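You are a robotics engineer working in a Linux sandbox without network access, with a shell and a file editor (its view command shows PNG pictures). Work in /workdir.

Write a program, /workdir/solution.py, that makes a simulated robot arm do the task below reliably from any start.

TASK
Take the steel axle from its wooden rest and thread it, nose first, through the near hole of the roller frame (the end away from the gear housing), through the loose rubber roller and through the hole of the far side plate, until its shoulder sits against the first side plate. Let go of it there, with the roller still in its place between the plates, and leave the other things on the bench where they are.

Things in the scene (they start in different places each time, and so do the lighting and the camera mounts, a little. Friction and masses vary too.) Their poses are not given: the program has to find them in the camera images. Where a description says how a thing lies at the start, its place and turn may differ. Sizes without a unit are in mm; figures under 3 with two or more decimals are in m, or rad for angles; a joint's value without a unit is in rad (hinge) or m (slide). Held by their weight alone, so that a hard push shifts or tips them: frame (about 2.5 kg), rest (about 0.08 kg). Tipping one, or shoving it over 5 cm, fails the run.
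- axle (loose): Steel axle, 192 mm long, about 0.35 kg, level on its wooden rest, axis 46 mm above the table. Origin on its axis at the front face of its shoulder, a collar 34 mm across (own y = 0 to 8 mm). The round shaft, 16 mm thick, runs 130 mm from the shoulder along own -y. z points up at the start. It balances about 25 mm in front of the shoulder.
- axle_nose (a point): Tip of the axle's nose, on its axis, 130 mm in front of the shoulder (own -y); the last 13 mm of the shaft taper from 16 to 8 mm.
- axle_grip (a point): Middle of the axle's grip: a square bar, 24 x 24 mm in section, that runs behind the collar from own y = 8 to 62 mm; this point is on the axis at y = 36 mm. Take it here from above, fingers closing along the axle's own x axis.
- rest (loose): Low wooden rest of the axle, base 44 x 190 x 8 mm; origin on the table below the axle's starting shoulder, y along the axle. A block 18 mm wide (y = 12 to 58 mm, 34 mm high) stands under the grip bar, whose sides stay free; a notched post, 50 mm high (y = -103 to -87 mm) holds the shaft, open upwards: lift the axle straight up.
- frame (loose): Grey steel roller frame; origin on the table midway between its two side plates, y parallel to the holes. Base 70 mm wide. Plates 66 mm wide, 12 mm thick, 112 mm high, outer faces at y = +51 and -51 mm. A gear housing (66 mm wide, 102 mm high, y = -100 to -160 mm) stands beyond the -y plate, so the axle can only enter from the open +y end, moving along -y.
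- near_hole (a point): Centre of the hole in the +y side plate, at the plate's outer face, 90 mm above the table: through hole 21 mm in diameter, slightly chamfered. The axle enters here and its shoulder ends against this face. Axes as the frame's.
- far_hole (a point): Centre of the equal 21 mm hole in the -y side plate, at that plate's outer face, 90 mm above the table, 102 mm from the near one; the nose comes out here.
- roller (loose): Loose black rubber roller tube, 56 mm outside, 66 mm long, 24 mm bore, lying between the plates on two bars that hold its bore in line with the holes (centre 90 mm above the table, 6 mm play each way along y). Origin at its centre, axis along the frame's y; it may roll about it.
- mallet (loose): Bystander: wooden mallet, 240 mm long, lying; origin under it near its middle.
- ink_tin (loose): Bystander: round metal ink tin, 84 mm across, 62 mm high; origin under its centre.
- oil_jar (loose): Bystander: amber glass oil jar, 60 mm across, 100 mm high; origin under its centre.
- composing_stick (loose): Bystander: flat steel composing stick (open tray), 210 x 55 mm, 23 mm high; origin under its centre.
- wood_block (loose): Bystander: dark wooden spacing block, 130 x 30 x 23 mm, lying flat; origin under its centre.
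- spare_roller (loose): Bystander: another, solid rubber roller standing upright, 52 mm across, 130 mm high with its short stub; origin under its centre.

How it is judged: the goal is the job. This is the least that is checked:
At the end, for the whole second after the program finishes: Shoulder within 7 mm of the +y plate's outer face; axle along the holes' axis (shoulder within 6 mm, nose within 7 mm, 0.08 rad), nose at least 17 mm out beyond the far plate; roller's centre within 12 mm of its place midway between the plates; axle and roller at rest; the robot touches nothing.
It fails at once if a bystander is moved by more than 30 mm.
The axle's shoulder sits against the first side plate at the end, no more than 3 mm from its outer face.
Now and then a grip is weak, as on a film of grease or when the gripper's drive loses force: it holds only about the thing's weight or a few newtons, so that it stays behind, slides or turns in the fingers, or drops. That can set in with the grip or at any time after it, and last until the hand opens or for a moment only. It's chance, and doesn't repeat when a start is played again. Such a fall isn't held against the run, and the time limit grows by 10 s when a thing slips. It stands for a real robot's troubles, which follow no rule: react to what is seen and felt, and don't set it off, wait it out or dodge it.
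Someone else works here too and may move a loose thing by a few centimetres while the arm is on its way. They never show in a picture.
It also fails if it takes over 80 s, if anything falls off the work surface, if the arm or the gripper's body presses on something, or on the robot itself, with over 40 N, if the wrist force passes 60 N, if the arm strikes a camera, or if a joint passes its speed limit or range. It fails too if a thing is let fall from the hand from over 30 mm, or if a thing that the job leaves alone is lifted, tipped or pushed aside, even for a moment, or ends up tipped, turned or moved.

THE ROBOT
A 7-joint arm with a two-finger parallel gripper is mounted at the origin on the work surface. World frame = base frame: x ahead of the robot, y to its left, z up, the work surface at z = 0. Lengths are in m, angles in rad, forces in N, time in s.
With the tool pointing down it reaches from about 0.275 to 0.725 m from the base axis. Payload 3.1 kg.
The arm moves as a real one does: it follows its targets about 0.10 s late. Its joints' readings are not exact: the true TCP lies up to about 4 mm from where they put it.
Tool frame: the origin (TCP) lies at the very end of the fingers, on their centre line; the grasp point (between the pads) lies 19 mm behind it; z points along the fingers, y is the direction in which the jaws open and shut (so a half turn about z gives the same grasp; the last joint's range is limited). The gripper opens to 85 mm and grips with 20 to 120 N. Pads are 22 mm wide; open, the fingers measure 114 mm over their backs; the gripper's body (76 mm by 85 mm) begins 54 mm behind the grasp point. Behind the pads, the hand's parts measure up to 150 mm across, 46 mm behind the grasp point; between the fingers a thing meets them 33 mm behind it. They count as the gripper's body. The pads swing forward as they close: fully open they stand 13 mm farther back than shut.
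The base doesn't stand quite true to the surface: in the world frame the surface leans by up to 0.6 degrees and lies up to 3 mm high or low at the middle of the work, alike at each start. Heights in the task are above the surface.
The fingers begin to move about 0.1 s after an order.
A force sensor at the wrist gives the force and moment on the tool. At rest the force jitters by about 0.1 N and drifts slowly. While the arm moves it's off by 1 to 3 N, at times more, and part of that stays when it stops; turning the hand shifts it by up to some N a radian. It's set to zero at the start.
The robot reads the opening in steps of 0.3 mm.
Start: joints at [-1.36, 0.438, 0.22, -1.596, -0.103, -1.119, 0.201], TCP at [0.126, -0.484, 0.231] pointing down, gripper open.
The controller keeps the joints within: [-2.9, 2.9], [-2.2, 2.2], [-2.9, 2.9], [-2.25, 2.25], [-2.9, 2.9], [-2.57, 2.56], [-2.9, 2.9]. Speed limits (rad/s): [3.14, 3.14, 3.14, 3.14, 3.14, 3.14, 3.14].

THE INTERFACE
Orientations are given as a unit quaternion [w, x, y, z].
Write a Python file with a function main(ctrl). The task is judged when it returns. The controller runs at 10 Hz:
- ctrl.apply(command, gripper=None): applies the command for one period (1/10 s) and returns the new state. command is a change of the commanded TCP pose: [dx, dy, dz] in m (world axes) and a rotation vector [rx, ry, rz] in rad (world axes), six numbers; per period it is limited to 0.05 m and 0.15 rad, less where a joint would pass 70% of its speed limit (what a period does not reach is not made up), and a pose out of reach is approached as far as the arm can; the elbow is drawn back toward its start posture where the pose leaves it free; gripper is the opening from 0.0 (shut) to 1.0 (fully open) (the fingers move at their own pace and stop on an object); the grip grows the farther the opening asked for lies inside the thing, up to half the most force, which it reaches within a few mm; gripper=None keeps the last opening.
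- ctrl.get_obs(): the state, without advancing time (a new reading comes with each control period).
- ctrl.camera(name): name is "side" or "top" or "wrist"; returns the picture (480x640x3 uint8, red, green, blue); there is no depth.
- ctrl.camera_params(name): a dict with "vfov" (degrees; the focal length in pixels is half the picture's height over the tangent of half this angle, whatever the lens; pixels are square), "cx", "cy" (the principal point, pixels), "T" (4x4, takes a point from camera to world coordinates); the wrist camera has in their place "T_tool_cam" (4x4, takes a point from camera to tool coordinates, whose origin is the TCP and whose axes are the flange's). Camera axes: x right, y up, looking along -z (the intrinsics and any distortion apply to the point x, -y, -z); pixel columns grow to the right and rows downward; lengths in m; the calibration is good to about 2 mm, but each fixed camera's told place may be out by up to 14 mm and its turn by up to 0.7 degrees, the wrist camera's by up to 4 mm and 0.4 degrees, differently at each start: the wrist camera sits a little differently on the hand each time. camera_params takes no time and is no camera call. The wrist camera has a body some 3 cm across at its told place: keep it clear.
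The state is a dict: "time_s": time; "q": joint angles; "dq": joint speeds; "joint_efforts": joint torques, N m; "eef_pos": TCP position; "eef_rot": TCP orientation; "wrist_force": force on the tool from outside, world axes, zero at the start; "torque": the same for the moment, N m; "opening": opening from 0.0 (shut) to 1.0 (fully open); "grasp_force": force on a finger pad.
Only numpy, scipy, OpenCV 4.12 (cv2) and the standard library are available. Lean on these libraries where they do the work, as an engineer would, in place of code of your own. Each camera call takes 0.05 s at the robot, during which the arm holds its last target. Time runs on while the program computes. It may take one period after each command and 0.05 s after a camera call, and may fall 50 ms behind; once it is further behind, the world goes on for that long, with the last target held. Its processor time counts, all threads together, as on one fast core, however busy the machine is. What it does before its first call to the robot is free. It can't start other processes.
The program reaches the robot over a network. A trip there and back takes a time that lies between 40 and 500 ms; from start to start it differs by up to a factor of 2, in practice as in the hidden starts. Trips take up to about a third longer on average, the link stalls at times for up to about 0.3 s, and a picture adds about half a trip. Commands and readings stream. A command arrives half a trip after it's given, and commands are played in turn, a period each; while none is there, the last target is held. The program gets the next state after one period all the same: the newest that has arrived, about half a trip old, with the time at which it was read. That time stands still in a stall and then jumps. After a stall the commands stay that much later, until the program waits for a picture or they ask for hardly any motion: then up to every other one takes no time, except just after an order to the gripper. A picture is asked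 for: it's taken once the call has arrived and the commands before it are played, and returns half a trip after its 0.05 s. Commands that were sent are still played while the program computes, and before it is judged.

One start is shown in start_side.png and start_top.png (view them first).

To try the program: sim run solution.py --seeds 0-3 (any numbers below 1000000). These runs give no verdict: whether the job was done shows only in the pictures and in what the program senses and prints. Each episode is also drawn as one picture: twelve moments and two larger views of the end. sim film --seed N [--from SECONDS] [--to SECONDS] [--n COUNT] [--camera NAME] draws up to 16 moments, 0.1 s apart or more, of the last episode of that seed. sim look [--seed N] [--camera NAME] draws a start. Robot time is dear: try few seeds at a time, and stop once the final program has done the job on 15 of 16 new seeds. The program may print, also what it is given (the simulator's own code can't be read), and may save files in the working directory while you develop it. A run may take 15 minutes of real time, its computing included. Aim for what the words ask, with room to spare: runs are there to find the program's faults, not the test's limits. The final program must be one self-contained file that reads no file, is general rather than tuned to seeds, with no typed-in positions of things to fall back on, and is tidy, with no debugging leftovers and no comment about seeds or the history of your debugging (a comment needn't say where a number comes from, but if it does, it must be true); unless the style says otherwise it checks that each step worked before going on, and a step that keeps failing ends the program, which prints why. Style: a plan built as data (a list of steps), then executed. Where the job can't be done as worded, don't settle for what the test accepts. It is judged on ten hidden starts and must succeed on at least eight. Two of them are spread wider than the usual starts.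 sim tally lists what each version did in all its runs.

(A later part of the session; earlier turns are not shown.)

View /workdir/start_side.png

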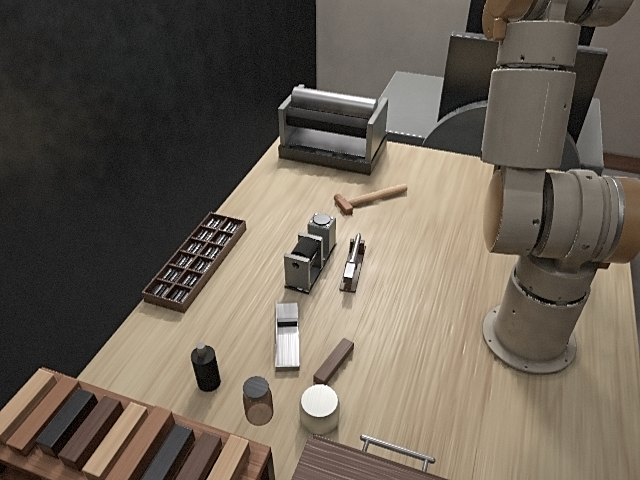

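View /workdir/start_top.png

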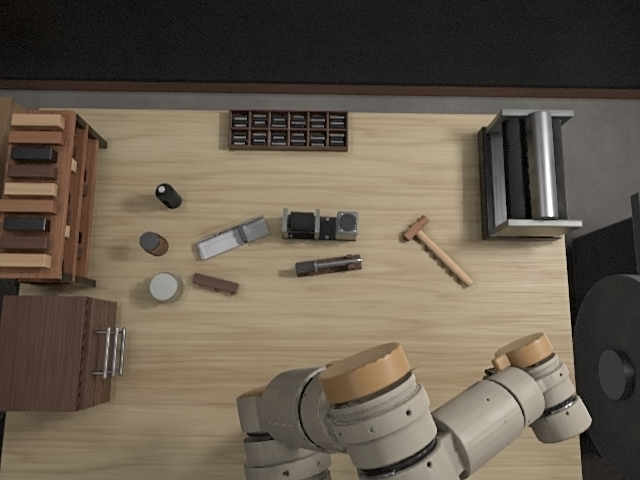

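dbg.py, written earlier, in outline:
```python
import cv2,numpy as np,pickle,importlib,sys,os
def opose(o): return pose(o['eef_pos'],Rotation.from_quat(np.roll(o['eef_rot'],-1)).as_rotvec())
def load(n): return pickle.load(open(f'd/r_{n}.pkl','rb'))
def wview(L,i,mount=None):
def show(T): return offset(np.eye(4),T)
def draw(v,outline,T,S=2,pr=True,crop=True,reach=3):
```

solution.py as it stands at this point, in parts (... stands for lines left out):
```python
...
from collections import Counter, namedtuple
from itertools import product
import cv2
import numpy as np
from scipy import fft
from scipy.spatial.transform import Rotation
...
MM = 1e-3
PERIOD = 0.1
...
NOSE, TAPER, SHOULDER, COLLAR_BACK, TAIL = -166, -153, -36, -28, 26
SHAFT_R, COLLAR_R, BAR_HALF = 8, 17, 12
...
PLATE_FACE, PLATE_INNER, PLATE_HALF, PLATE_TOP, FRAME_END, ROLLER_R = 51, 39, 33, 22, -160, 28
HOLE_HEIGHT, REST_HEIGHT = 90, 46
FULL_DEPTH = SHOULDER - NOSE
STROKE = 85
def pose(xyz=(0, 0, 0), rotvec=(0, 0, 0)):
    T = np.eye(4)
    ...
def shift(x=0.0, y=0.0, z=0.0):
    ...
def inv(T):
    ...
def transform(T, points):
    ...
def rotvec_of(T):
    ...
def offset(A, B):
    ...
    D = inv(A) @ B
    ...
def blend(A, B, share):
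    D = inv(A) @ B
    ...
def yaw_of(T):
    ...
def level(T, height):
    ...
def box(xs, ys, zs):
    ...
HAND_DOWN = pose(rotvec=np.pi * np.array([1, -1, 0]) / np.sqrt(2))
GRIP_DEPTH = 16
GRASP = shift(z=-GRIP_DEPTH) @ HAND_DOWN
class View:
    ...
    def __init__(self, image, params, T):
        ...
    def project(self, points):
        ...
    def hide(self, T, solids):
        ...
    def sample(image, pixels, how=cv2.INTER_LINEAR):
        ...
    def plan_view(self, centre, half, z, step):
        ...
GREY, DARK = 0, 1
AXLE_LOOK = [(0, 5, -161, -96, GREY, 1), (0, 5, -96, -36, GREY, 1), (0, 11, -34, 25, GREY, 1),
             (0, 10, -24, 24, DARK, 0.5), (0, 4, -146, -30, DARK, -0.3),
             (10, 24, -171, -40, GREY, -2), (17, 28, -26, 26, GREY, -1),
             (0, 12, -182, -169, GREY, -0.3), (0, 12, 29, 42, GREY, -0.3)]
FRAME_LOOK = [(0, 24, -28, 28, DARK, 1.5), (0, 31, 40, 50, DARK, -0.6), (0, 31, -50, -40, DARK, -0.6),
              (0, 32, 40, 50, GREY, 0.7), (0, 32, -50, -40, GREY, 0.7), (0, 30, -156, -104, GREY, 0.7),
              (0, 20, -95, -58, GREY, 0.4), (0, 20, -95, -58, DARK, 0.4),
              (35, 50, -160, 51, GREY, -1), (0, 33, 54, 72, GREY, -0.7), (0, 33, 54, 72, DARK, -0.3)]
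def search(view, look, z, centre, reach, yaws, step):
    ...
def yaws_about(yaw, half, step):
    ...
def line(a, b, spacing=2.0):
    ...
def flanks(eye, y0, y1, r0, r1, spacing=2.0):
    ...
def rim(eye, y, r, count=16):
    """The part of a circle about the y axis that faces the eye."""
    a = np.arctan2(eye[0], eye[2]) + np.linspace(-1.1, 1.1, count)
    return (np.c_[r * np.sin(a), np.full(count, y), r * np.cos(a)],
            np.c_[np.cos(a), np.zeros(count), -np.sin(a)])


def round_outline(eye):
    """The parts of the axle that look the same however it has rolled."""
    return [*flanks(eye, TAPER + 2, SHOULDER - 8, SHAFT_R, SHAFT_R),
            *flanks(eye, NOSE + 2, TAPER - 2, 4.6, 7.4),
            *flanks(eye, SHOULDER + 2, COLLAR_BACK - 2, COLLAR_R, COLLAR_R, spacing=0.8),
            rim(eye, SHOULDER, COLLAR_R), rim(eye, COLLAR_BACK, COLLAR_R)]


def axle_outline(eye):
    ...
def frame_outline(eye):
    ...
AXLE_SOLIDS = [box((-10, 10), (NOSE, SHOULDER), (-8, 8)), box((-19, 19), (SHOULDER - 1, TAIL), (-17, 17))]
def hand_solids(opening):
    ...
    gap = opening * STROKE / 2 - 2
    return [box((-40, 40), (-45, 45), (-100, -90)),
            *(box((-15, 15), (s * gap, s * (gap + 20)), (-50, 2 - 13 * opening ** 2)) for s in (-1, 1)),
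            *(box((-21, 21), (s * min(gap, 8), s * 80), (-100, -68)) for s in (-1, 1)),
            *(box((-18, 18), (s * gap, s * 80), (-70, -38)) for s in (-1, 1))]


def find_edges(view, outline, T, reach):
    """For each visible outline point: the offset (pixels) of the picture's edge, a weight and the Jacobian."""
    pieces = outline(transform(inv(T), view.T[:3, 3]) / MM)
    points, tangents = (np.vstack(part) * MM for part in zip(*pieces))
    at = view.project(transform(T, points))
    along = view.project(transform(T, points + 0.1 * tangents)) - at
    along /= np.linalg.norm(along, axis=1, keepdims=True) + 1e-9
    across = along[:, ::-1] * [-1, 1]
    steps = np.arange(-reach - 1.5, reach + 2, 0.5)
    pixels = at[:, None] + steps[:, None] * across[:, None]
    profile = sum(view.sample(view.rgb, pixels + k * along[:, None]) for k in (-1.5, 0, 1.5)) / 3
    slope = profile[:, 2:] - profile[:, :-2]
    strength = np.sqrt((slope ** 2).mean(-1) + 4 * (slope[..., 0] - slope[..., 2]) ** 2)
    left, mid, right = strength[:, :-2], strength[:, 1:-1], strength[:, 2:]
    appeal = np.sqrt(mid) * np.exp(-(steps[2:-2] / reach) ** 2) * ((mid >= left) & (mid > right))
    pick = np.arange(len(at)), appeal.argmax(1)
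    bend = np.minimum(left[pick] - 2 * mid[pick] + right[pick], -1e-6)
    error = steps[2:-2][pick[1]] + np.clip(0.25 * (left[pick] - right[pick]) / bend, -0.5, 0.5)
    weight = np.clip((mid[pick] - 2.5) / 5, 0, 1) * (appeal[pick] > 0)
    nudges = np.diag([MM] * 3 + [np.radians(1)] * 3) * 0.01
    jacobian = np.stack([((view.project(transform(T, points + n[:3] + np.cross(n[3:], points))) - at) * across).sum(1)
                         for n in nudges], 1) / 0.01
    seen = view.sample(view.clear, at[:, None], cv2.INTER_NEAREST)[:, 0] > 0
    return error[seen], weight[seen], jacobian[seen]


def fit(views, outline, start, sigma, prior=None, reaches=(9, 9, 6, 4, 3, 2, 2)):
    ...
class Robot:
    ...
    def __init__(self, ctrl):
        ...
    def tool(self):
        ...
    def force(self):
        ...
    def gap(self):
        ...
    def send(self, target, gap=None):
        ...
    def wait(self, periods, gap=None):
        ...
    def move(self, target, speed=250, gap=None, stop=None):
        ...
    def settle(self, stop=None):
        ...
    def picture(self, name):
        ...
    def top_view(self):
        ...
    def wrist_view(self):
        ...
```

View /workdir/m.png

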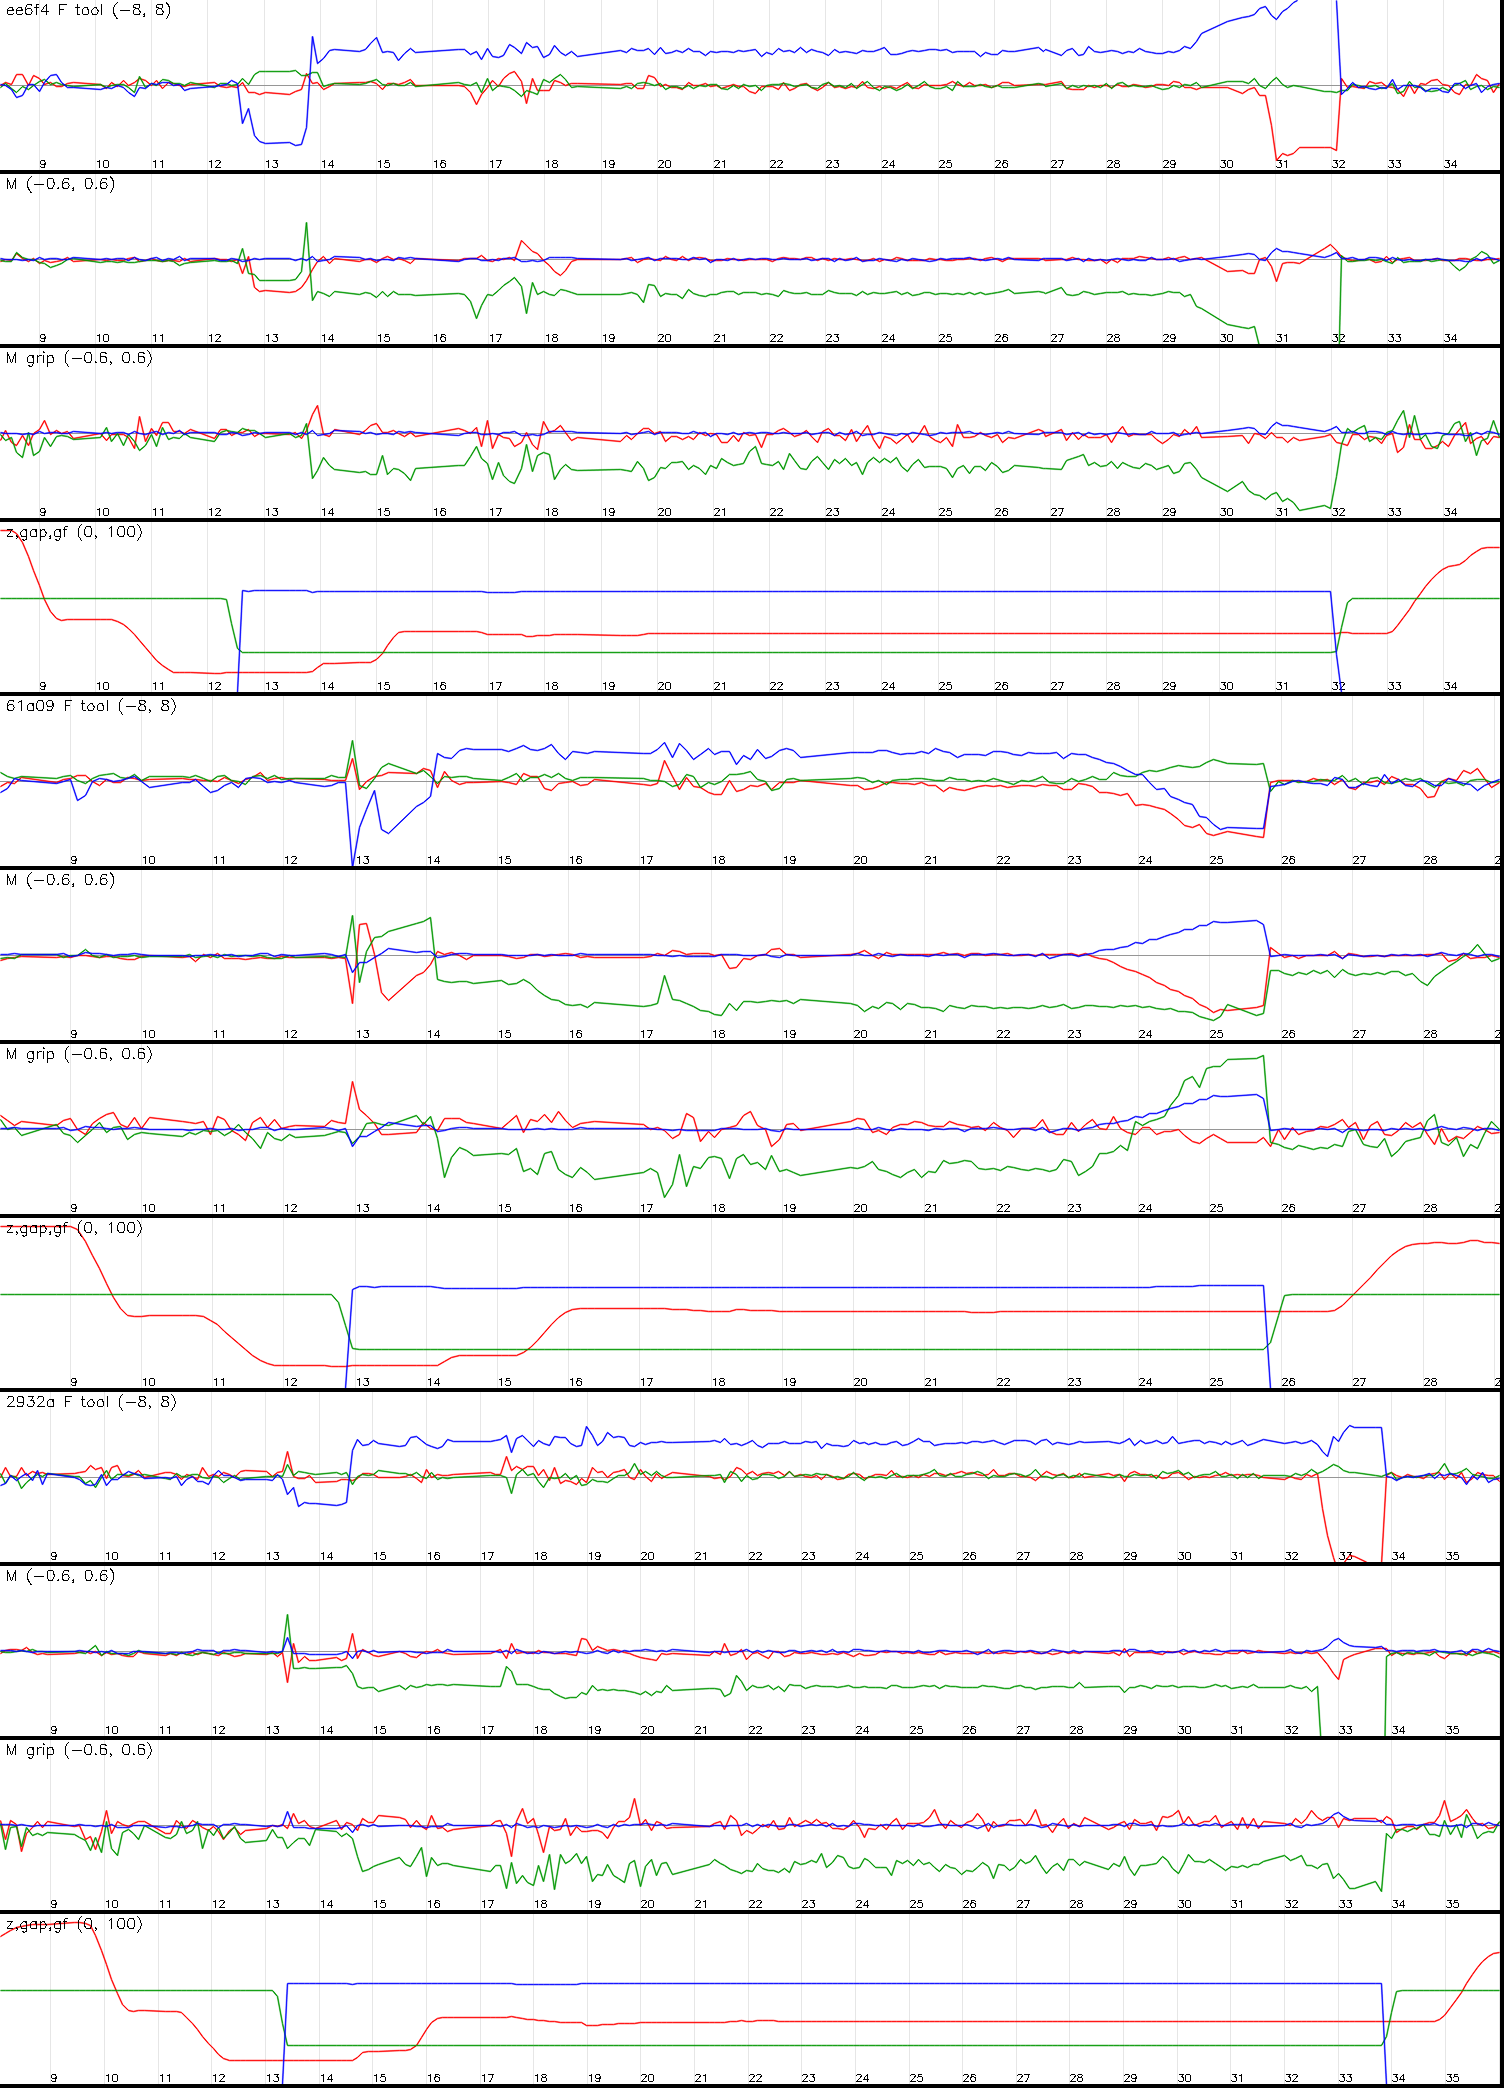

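```bash
cd /workdir; python3 - <<'E'
s=open('solution.py').read()
a=s.index('def round_outline('); b=s.index('def find_edges(')
s=s[:a]+'''BEVEL = 0.25


def round_outline(eye):
    """The parts of the axle that look the same however it has rolled."""
    return [*flanks(eye, TAPER + 2, SHOULDER - 8, SHAFT_R - 0.1, SHAFT_R - 0.1),
            *flanks(eye, NOSE + 2, TAPER - 2, 4.6, 7.4),
            *flanks(eye, SHOULDER + 2, COLLAR_BACK - 2, COLLAR_R, COLLAR_R, spacing=0.8),
            rim(eye, SHOULDER + BEVEL, COLLAR_R), rim(eye, COLLAR_BACK - BEVEL, COLLAR_R), rim(eye, NOSE, 4, 6)]


def axle_outline(eye):
    h = BAR_HALF
    return [*round_outline(eye), line((2 - h, TAIL, h), (h - 2, TAIL, h), 1),
            *(line((x, COLLAR_BACK + 5, h), (x, TAIL - 3, h), 1.5) for x in (BEVEL - h, h - BEVEL))]


def frame_outline(eye):
    w, z, pieces = PLATE_HALF - 0.1, PLATE_TOP, []
    for s in (-1, 1):
        pieces += [line((3 - w, s * y, z), (w - 3, s * y, z), 3) for y in (PLATE_INNER + BEVEL, PLATE_FACE - BEVEL)]
        pieces += [line((x, s * (PLATE_INNER + 2), z), (x, s * (PLATE_FACE - 2), z), 0.8) for x in (-w, w)]
    return pieces + flanks(eye, -24, 24, ROLLER_R, ROLLER_R, 4)


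def pad_outline(eye):
    """The tips and rear edges of the fully open pads, in the tool's axes."""
    return [piece for y in (-STROKE / 2, STROKE / 2)
            for piece in (line((-7, y, -13), (7, y, -13), 0.7), line((-11, y, -18), (-11, y, -32), 0.7))]


AXLE_SOLIDS = [box((-10, 10), (NOSE, SHOULDER), (-8, 8)), box((-19, 19), (SHOULDER - 1, TAIL), (-17, 17))]


def hand_solids(opening):
    """Boxes, in the tool's axes, around the parts of the hand that the wrist camera sees."""
    gap, back = opening * STROKE / 2 - 1, 13 * opening ** 2
    return [box((-36, 36), (-45, 45), (-100, -94)),
            *(box((-13, 13), (s * gap, s * (gap + 17)), (-42 - back, 1 - back)) for s in (-1, 1)),
            *(box((-19, 19), (s * gap, s * 80), (-75, -36 - back)) for s in (-1, 1))]


'''+s[b:]
open('solution.py','w').write(s)
E
cat > t5.py <<'E'
from dbg import *
ims=[];im2=[]
for n,A0 in (('ee6f4',(.648,.088,0)),('61a09',(.472,.084,-10)),('2932a',(.656,-.028,-25))):
    L=load(n); W=L['P']['wrist']; v=View(L['shots'][1][1],W,W['T_tool_cam'])
    q,X=fit([v],pad_outline,np.eye(4),(3,3,3,.01,.01,.01),reaches=(16,16,9,6,4,3,2,2)); print('pads',q,show(X)); im2.append(draw(v,pad_outline,X,2))
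    M=inv(X)@W['T_tool_cam']
    v1,v2,v3=[wview(L,i,M) for i in (4,5,6)]
    s,A=search(v1,AXLE_LOOK,.05,A0,(.06,.06),yaws_about(np.radians(A0[2]),24,2),.002); print(s,show(A))
    q,A=max((fit([v1],axle_outline,level(A,46)@shift(y=dy),(10,10,5,.3,.3,5)) for dy in (-10,-5,0,5,10)),key=lambda x:x[0])
    print('v1 %.2f'%q,show(A)); draw(v1,axle_outline,A)
    for vs in ([v2],[v3],[v1,v2],[v1,v2,v3]):
        q,X=fit(vs,axle_outline,A,(10,10,5,.3,.3,5),level(A,46),reaches=(5,4,3,2,2)); print(len(vs),'%.2f'%q,show(X)); draw(vs[-1],axle_outline,X)
    A=X
    vg=wview(L,7,M); 
    h=offset(vg.tool@inv(GRASP),A); print('in hand before',h)
    S=vg.tool@inv(GRASP)@pose(np.array([0,h[1],h[2]])*MM,(np.radians(h[3]),0,0))
    q,X=fit([vg],axle_outline,S,(1,1,.2,.05,.1,.4),reaches=(5,4,3,2,2)); H=inv(vg.tool)@X; print('gripped %.2f'%q,offset(inv(GRASP),H)); ims.append(draw(vg,axle_outline,X))
    for i in (8,9,11,13):
        v=wview(L,i,M)
        q,X=fit([v],axle_outline,v.tool@H,(.1,2,.3,2,.05,.05),reaches=(5,4,3,2,2)); print(i,'%.2f'%q,offset(v.tool@H,X)); ims.append(draw(v,axle_outline,X))
    im2.append(draw(v2,axle_outline,A,1,False,False))
mosaic(ims,cols=5); mosaic(im2,'m2.png',2)
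E
python3 t5.py
```

View /workdir/m.png

View /workdir/m2.png

```text
pads 1.0 [-0.9   1.06 -1.86  0.    0.   -0.  ]
    0:-0.09 1:-0.13 2:-0.47 3:-0.39
0.7983934538705009 [638.  96.  50.   0.   0.   2.]
v1 0.94 [639.69  93.54  41.11   0.07   0.03   1.3 ]
    0:-0.45 1:0.63 2:-0.32 3:0.36 4:-0.45 5:-0.26 6:0.30 7:-0.19 8:-0.28 9:-0.01 10:0.51 11:0.01
1 0.97 [638.6   92.55  41.82  -0.41   0.     1.3 ]
    0:-0.43 1:0.71 4:0.07 5:-0.47 6:0.07 7:-0.23 9:0.27 10:-0.13 11:0.02
1 0.53 [639.78  92.14  44.73   0.06  -0.08   1.21]
    0:0.28 1:0.02 4:0.47 5:-0.43 6:0.13 7:0.70 10:0.01 11:0.12
2 0.77 [639.    93.39  40.12   0.21   0.03   1.55]
    0:-1.70 1:-0.15 4:-1.03 5:-0.79 6:0.82 7:0.35 9:0.15 10:-0.68 11:-0.15
3 0.62 [638.94  93.3   40.38   0.37   0.01   1.57]
    0:-1.49 1:-0.46 4:-1.50 5:-4.00 6:0.84 7:0.58 10:-1.70 11:-4.00
in hand before [ 0.38 -9.28  1.53  0.53  0.04  0.17]
gripped 0.77 [ 0.03 -9.84  1.72  0.52 -0.01  0.41]
    0:-1.55 1:0.68 4:-0.20 5:0.79 6:0.13 7:-0.07 10:-0.53 11:0.25
8 0.77 [-0.09 -0.29  0.14 -0.33 -0.   -0.03]
    0:-1.44 1:0.39 4:0.00 5:0.48 6:-0.01 7:-0.09 10:-0.27 11:0.04
9 0.86 [-0.09 -0.11  0.16  0.2   0.   -0.04]
    0:-1.03 1:0.10 4:-0.06 5:0.33 6:-0.21 7:-0.14 10:-0.09 11:0.29
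11 0.92 [-0.01  0.    0.1   0.38 -0.   -0.02]
    0:-0.14 1:0.05 4:0.81 5:0.18 6:-0.22 7:0.12 10:-0.31 11:0.13
13 0.76 [-0.03 -0.03  0.07  0.22 -0.   -0.02]
    0:-0.36 1:-0.04 4:0.83 5:0.29 6:-0.30 7:0.09 10:-0.22 11:0.16
pads 1.0 [-0.21 -2.84 -0.89  0.    0.   -0.  ]
    0:-0.00 1:-0.02 2:-0.09 3:-0.14
0.8943689210074288 [490.  66.  50.   0.   0. -12.]
v1 0.95 [487.43  63.15  41.68  -0.14   0.01 -10.5 ]
    0:-0.09 1:0.10 2:0.05 3:-1.44 4:0.07 5:0.40 6:-0.13 7:-0.07 9:0.11 10:0.06 11:0.06
1 0.96 [487.09  62.47  41.86  -0.3   -0.04 -10.48]
    0:-0.16 1:0.53 4:0.32 5:1.03 6:-0.44 7:0.12 9:0.10 10:-0.04 11:0.00
1 0.93 [486.62  62.06  41.67  -0.27  -0.03 -10.36]
    0:-0.30 1:0.51 4:0.27 5:-0.70 6:-0.08 7:0.27 10:0.07 11:-0.18
2 0.96 [487.19  62.67  41.69  -0.4   -0.01 -10.49]
    0:-0.35 1:0.42 4:0.14 5:0.64 6:0.10 7:0.62 9:0.44 10:-0.22 11:-0.06
3 0.89 [487.14  62.82  41.17  -0.06  -0.02 -10.42]
    0:-1.05 1:0.06 4:-0.83 5:-0.76 6:1.55 7:2.07 10:-1.01 11:-0.91
in hand before [-3.07 -0.63 -0.78  0.18 -0.08  0.02]
gripped 0.89 [-0.02 -0.66 -0.68  0.17 -0.01 -0.52]
    0:-0.63 1:0.31 4:0.41 5:-0.30 6:0.05 7:0.24 10:-0.28
8 0.90 [-0.05 -0.12  0.07  0.1  -0.   -0.03]
    0:-0.46 1:0.41 4:0.65 5:-0.41 6:-0.14 7:0.05 10:-0.16 11:0.25
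9 0.92 [-0.04 -0.06  0.08  0.23 -0.   -0.04]
    0:-0.46 1:0.27 4:1.03 5:0.18 6:-0.42 7:0.34 10:-0.09
11 0.89 [ 0.05  0.1   0.02  0.44 -0.   -0.  ]
    0:-0.02 1:0.15 4:0.54 5:-0.02 6:-0.19 7:0.22 10:-0.28
13 0.80 [ 0.04  0.19  0.05 -0.38 -0.   -0.01]
    0:-0.21 1:0.01 4:0.99 5:0.05 6:-0.37 7:0.26 10:-0.39
pads 1.0 [-1.46  0.24  0.51 -0.    0.    0.  ]
    0:0.06 1:0.08 2:0.25 3:0.16
0.8810154369899205 [642. -24.  50.   0.   0. -23.]
v1 0.95 [642.19 -24.94  41.73  -0.03   0.02 -23.08]
    0:-0.54 1:0.68 2:0.60 3:-0.10 4:-0.19 5:-0.81 6:0.26 7:-0.19 8:-0.41 9:0.08 10:-0.17 11:0.19
1 0.98 [642.04 -25.66  42.04  -0.41   0.07 -23.08]
    0:-0.58 1:0.66 4:0.22 5:-1.29 6:0.01 7:-0.29 9:0.19 10:0.00 11:0.04
1 0.94 [642.04 -25.7   42.13  -0.22   0.11 -23.06]
    0:-0.63 1:0.72 4:0.25 5:-0.88 6:-0.07 7:0.06 10:0.10 11:-0.13
2 0.92 [641.85 -25.71  43.04  -0.5    0.1  -23.08]
    0:-0.43 1:0.57 4:0.36 5:-1.44 6:0.17 7:-0.00 9:0.81 10:0.18 11:-0.06
3 0.94 [641.92 -25.72  42.54  -0.48   0.16 -23.09]
    0:-0.39 1:0.60 4:0.53 5:-1.06 6:0.38 7:0.58 10:0.33 11:-0.20
in hand before [ 0.36 -9.12 -0.94  0.03  0.1  -0.  ]
gripped 0.87 [ 0.02 -9.31 -0.88  0.02 -0.    0.03]
    0:-0.55 1:0.46 4:0.37 5:-0.68 6:-0.09 7:-0.01 10:0.02 11:-1.19
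8 0.86 [-0.06 -0.21 -0.09 -0.31  0.   -0.03]
    0:-0.46 1:0.22 4:0.50 5:-2.02 6:-0.05 7:0.07 10:0.36 11:-1.21
9 0.92 [ 0.    0.34 -0.19  0.98  0.    0.  ]
    0:-0.03 1:0.07 4:0.40 5:-0.80 6:-0.07 7:0.00 10:0.29 11:-0.82
11 0.72 [ 0.03  0.22 -0.19  0.64  0.    0.01]
    0:-0.00 1:0.05 4:1.26 5:-0.87 6:-0.29 7:0.02 10:0.42 11:-1.08
13 0.75 [ 0.01  0.19 -0.21  0.51  0.    0.  ]
    0:0.00 1:0.03 4:1.32 5:-0.94 6:-0.09 7:0.00 10:0.39 11:-0.77
```

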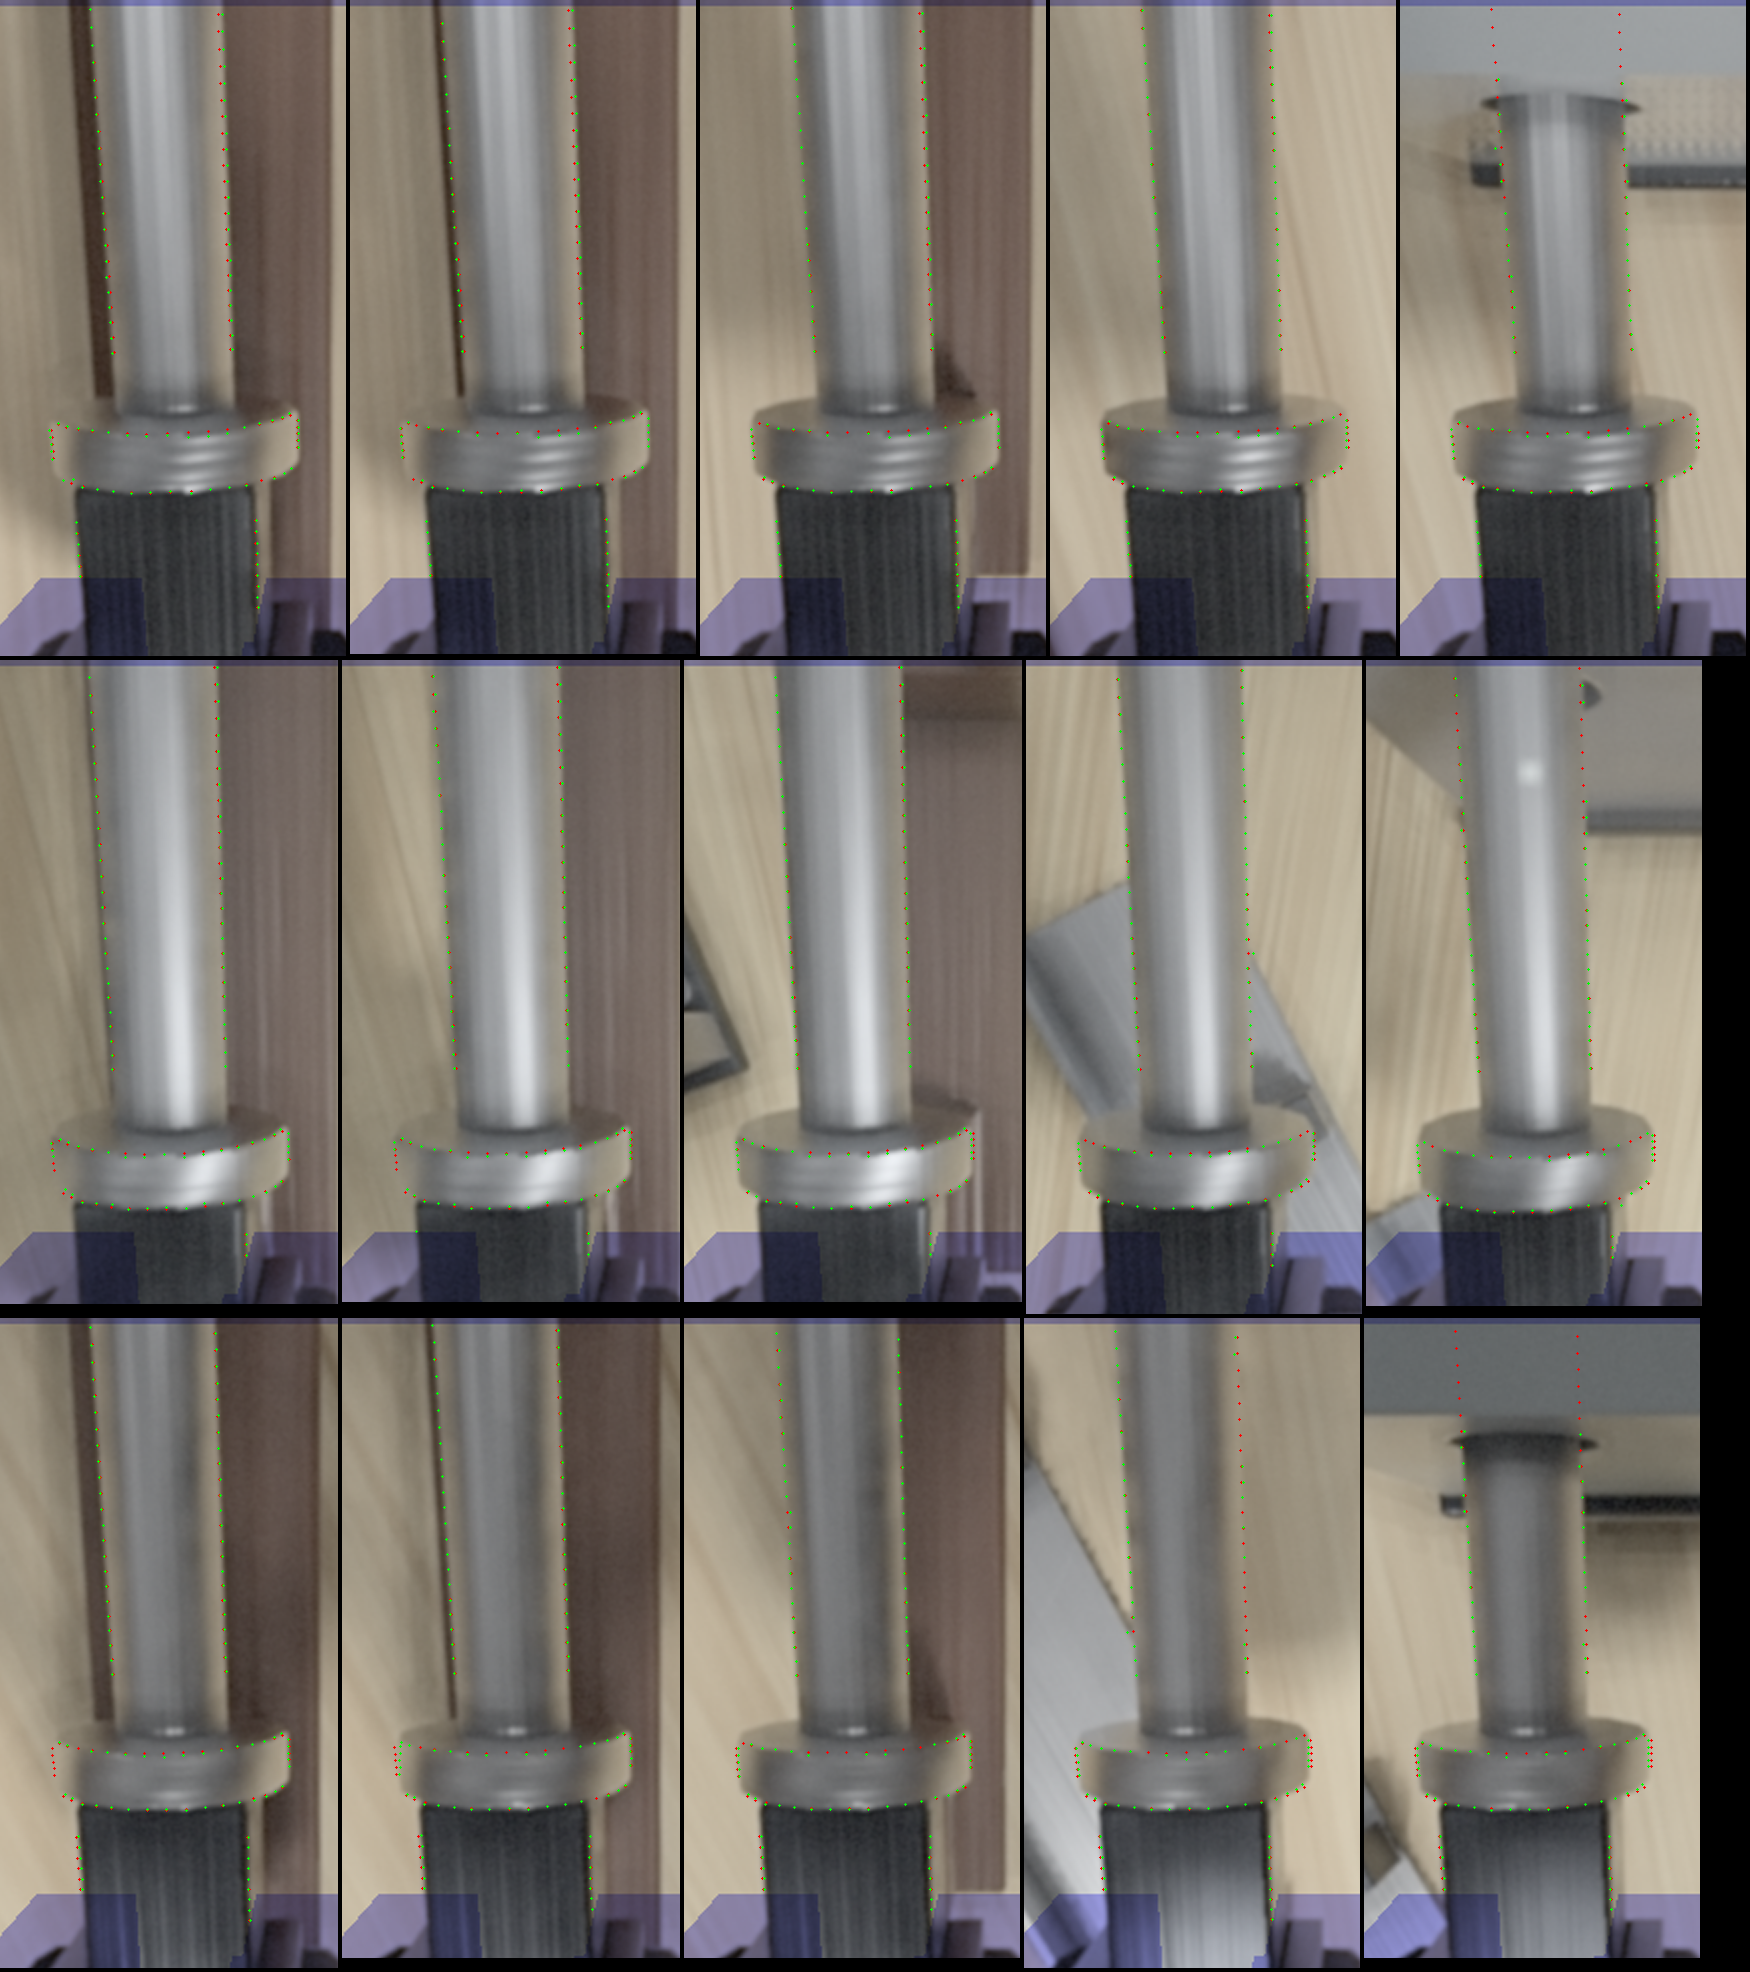

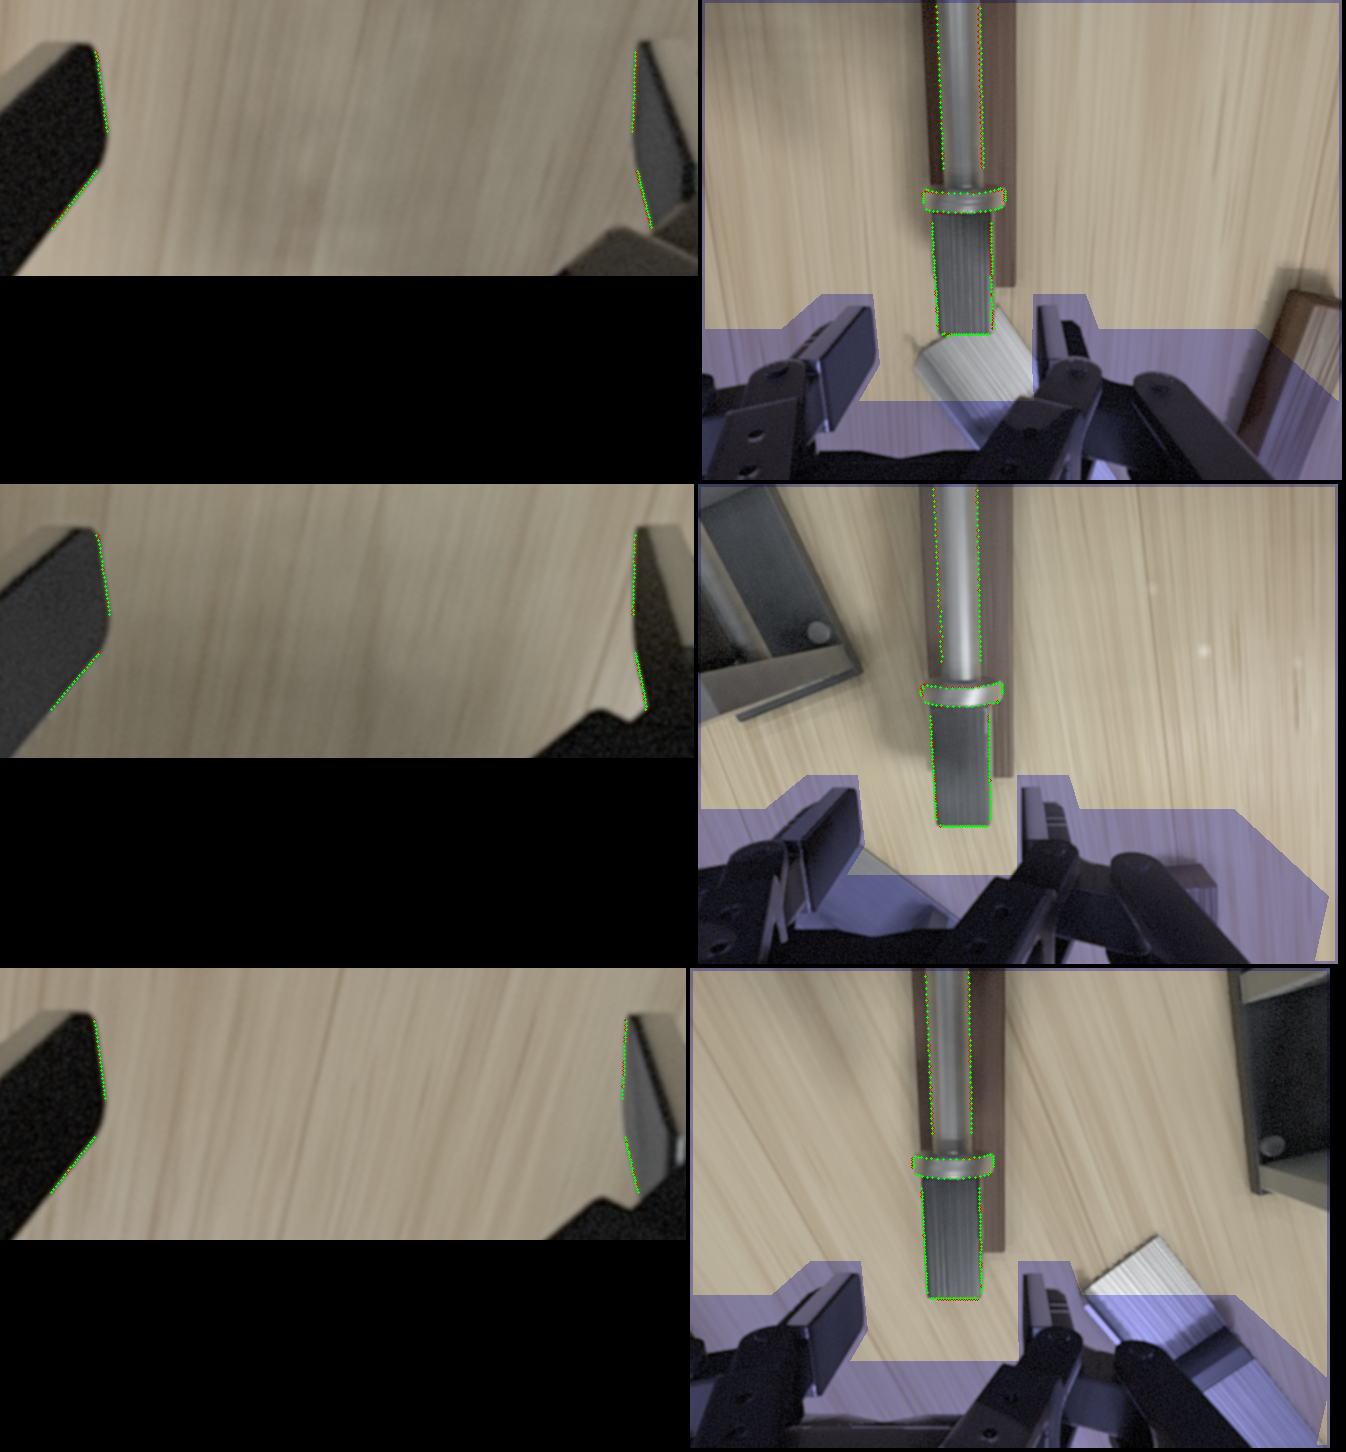

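```bash
cd /workdir; cat > t6.py <<'E'
from dbg import *
P=load('ee6f4')['P']
ROLLER=[(0,18,-18,18,DARK,1),(30,44,-25,25,DARK,-.6),(0,25,32,44,DARK,-.4),(0,25,-44,-32,DARK,-.1),(0,18,-18,18,GREY,.2)]
LID=[(0,20,-20,20,GREY,1),(32,42,-20,20,GREY,-.8),(0,20,32,42,GREY,-.5),(0,20,-42,-32,GREY,-.5)]
ims=[]
for i in [1,2,3,4,5,6]+list(range(8,32)):
    im=cv2.imread(f'pics/look_{i}.png'); v=View(im[...,::-1],P['top'],P['top']['T'])
    sf,F=search(v,FRAME_LOOK,.11,(.55,0),(.25,.42),yaws_about(0,180,6),.005)
    grid,_=v.plan_view((.55,0),(.3,.5),.02,.004)
    rgb=v.sample(v.rgb,v.project(grid)); ch=rgb/(rgb.sum(-1,keepdims=True)+10)
    dist=np.linalg.norm(ch-np.median(ch,(0,1)),axis=-1)
    occ=cv2.morphologyEx((dist>.025).astype('u1'),cv2.MORPH_OPEN,np.ones((3,3)))
    v.hide(F,[box((-50,50),(-170,60),(-110,10))])
    out=[]
    for look,z,c in((ROLLER,.115,(0,0,255)),(LID,.1,(0,255,0))):
        s,T=search(v,look,z,(.55,.1),(.2,.38),[0],.004); out+=[round(s,2),show(T)[:2]]
        cv2.circle(im,tuple(v.project(T[:3,3]).round().astype(int)),12,c,1)
        v.hide(T,[box((-30,30),(-30,30),(-115,10))])
    print(i,*out)
    ims.append(np.vstack([im[150:330,130:480],cv2.resize(cv2.cvtColor(occ.T[::-1,::-1]*255,8),(350,180))]))
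mosaic(ims,cols=6)
E
python3 t6.py
```

View /workdir/m.png

```text
1 0.71 [650. 352.] 0.86 [550. 392.]
2 0.68 [646. 308.] 0.85 [586. 372.]
3 0.75 [638. 344.] 0.95 [554. 348.]
4 0.79 [654. 276.] 0.86 [602. 384.]
5 0.73 [546.   4.] 0.81 [570. 384.]
6 0.76 [650. 312.] 0.9 [522. 404.]
8 0.61 [546. 388.] 0.48 [650. 316.]
9 0.72 [654. 280.] 0.86 [558. 320.]
10 0.68 [654. 352.] 0.84 [582. 352.]
11 0.72 [614. 300.] 0.82 [522. 356.]
12 0.59 [602. 376.] 0.5 [598. 120.]
13 0.68 [646. 252.] 0.82 [534. 364.]
14 0.74 [666. 300.] 0.87 [562. 340.]
15 0.56 [646. 296.] 0.89 [566. 368.]
16 0.69 [658. 312.] 0.88 [610. 380.]
17 0.51 [650. 272.] 0.68 [574. 396.]
18 0.78 [562. 348.] 0.81 [646. 268.]
19 0.5 [662. 292.] 0.81 [598. 344.]
20 0.7 [554. 356.] 0.86 [650. 320.]
21 0.57 [578. 392.] 0.48 [562. 268.]
22 0.78 [690. 288.] 0.82 [534. 384.]
23 0.5 [622. -20.] 0.74 [498. 372.]
24 0.73 [634. 296.] 0.93 [558. 344.]
25 0.72 [694. 272.] 0.86 [634. 364.]
26 0.67 [654. 308.] 0.84 [602. 376.]
27 0.56 [690. -12.] 0.89 [578. 344.]
28 0.65 [654. 288.] 0.84 [570. 344.]
29 0.76 [662. 284.] 0.87 [578. 380.]
30 0.72 [662. 296.] 0.83 [550. 376.]
31 0.77 [678. 272.] 0.91 [522. 336.]
```

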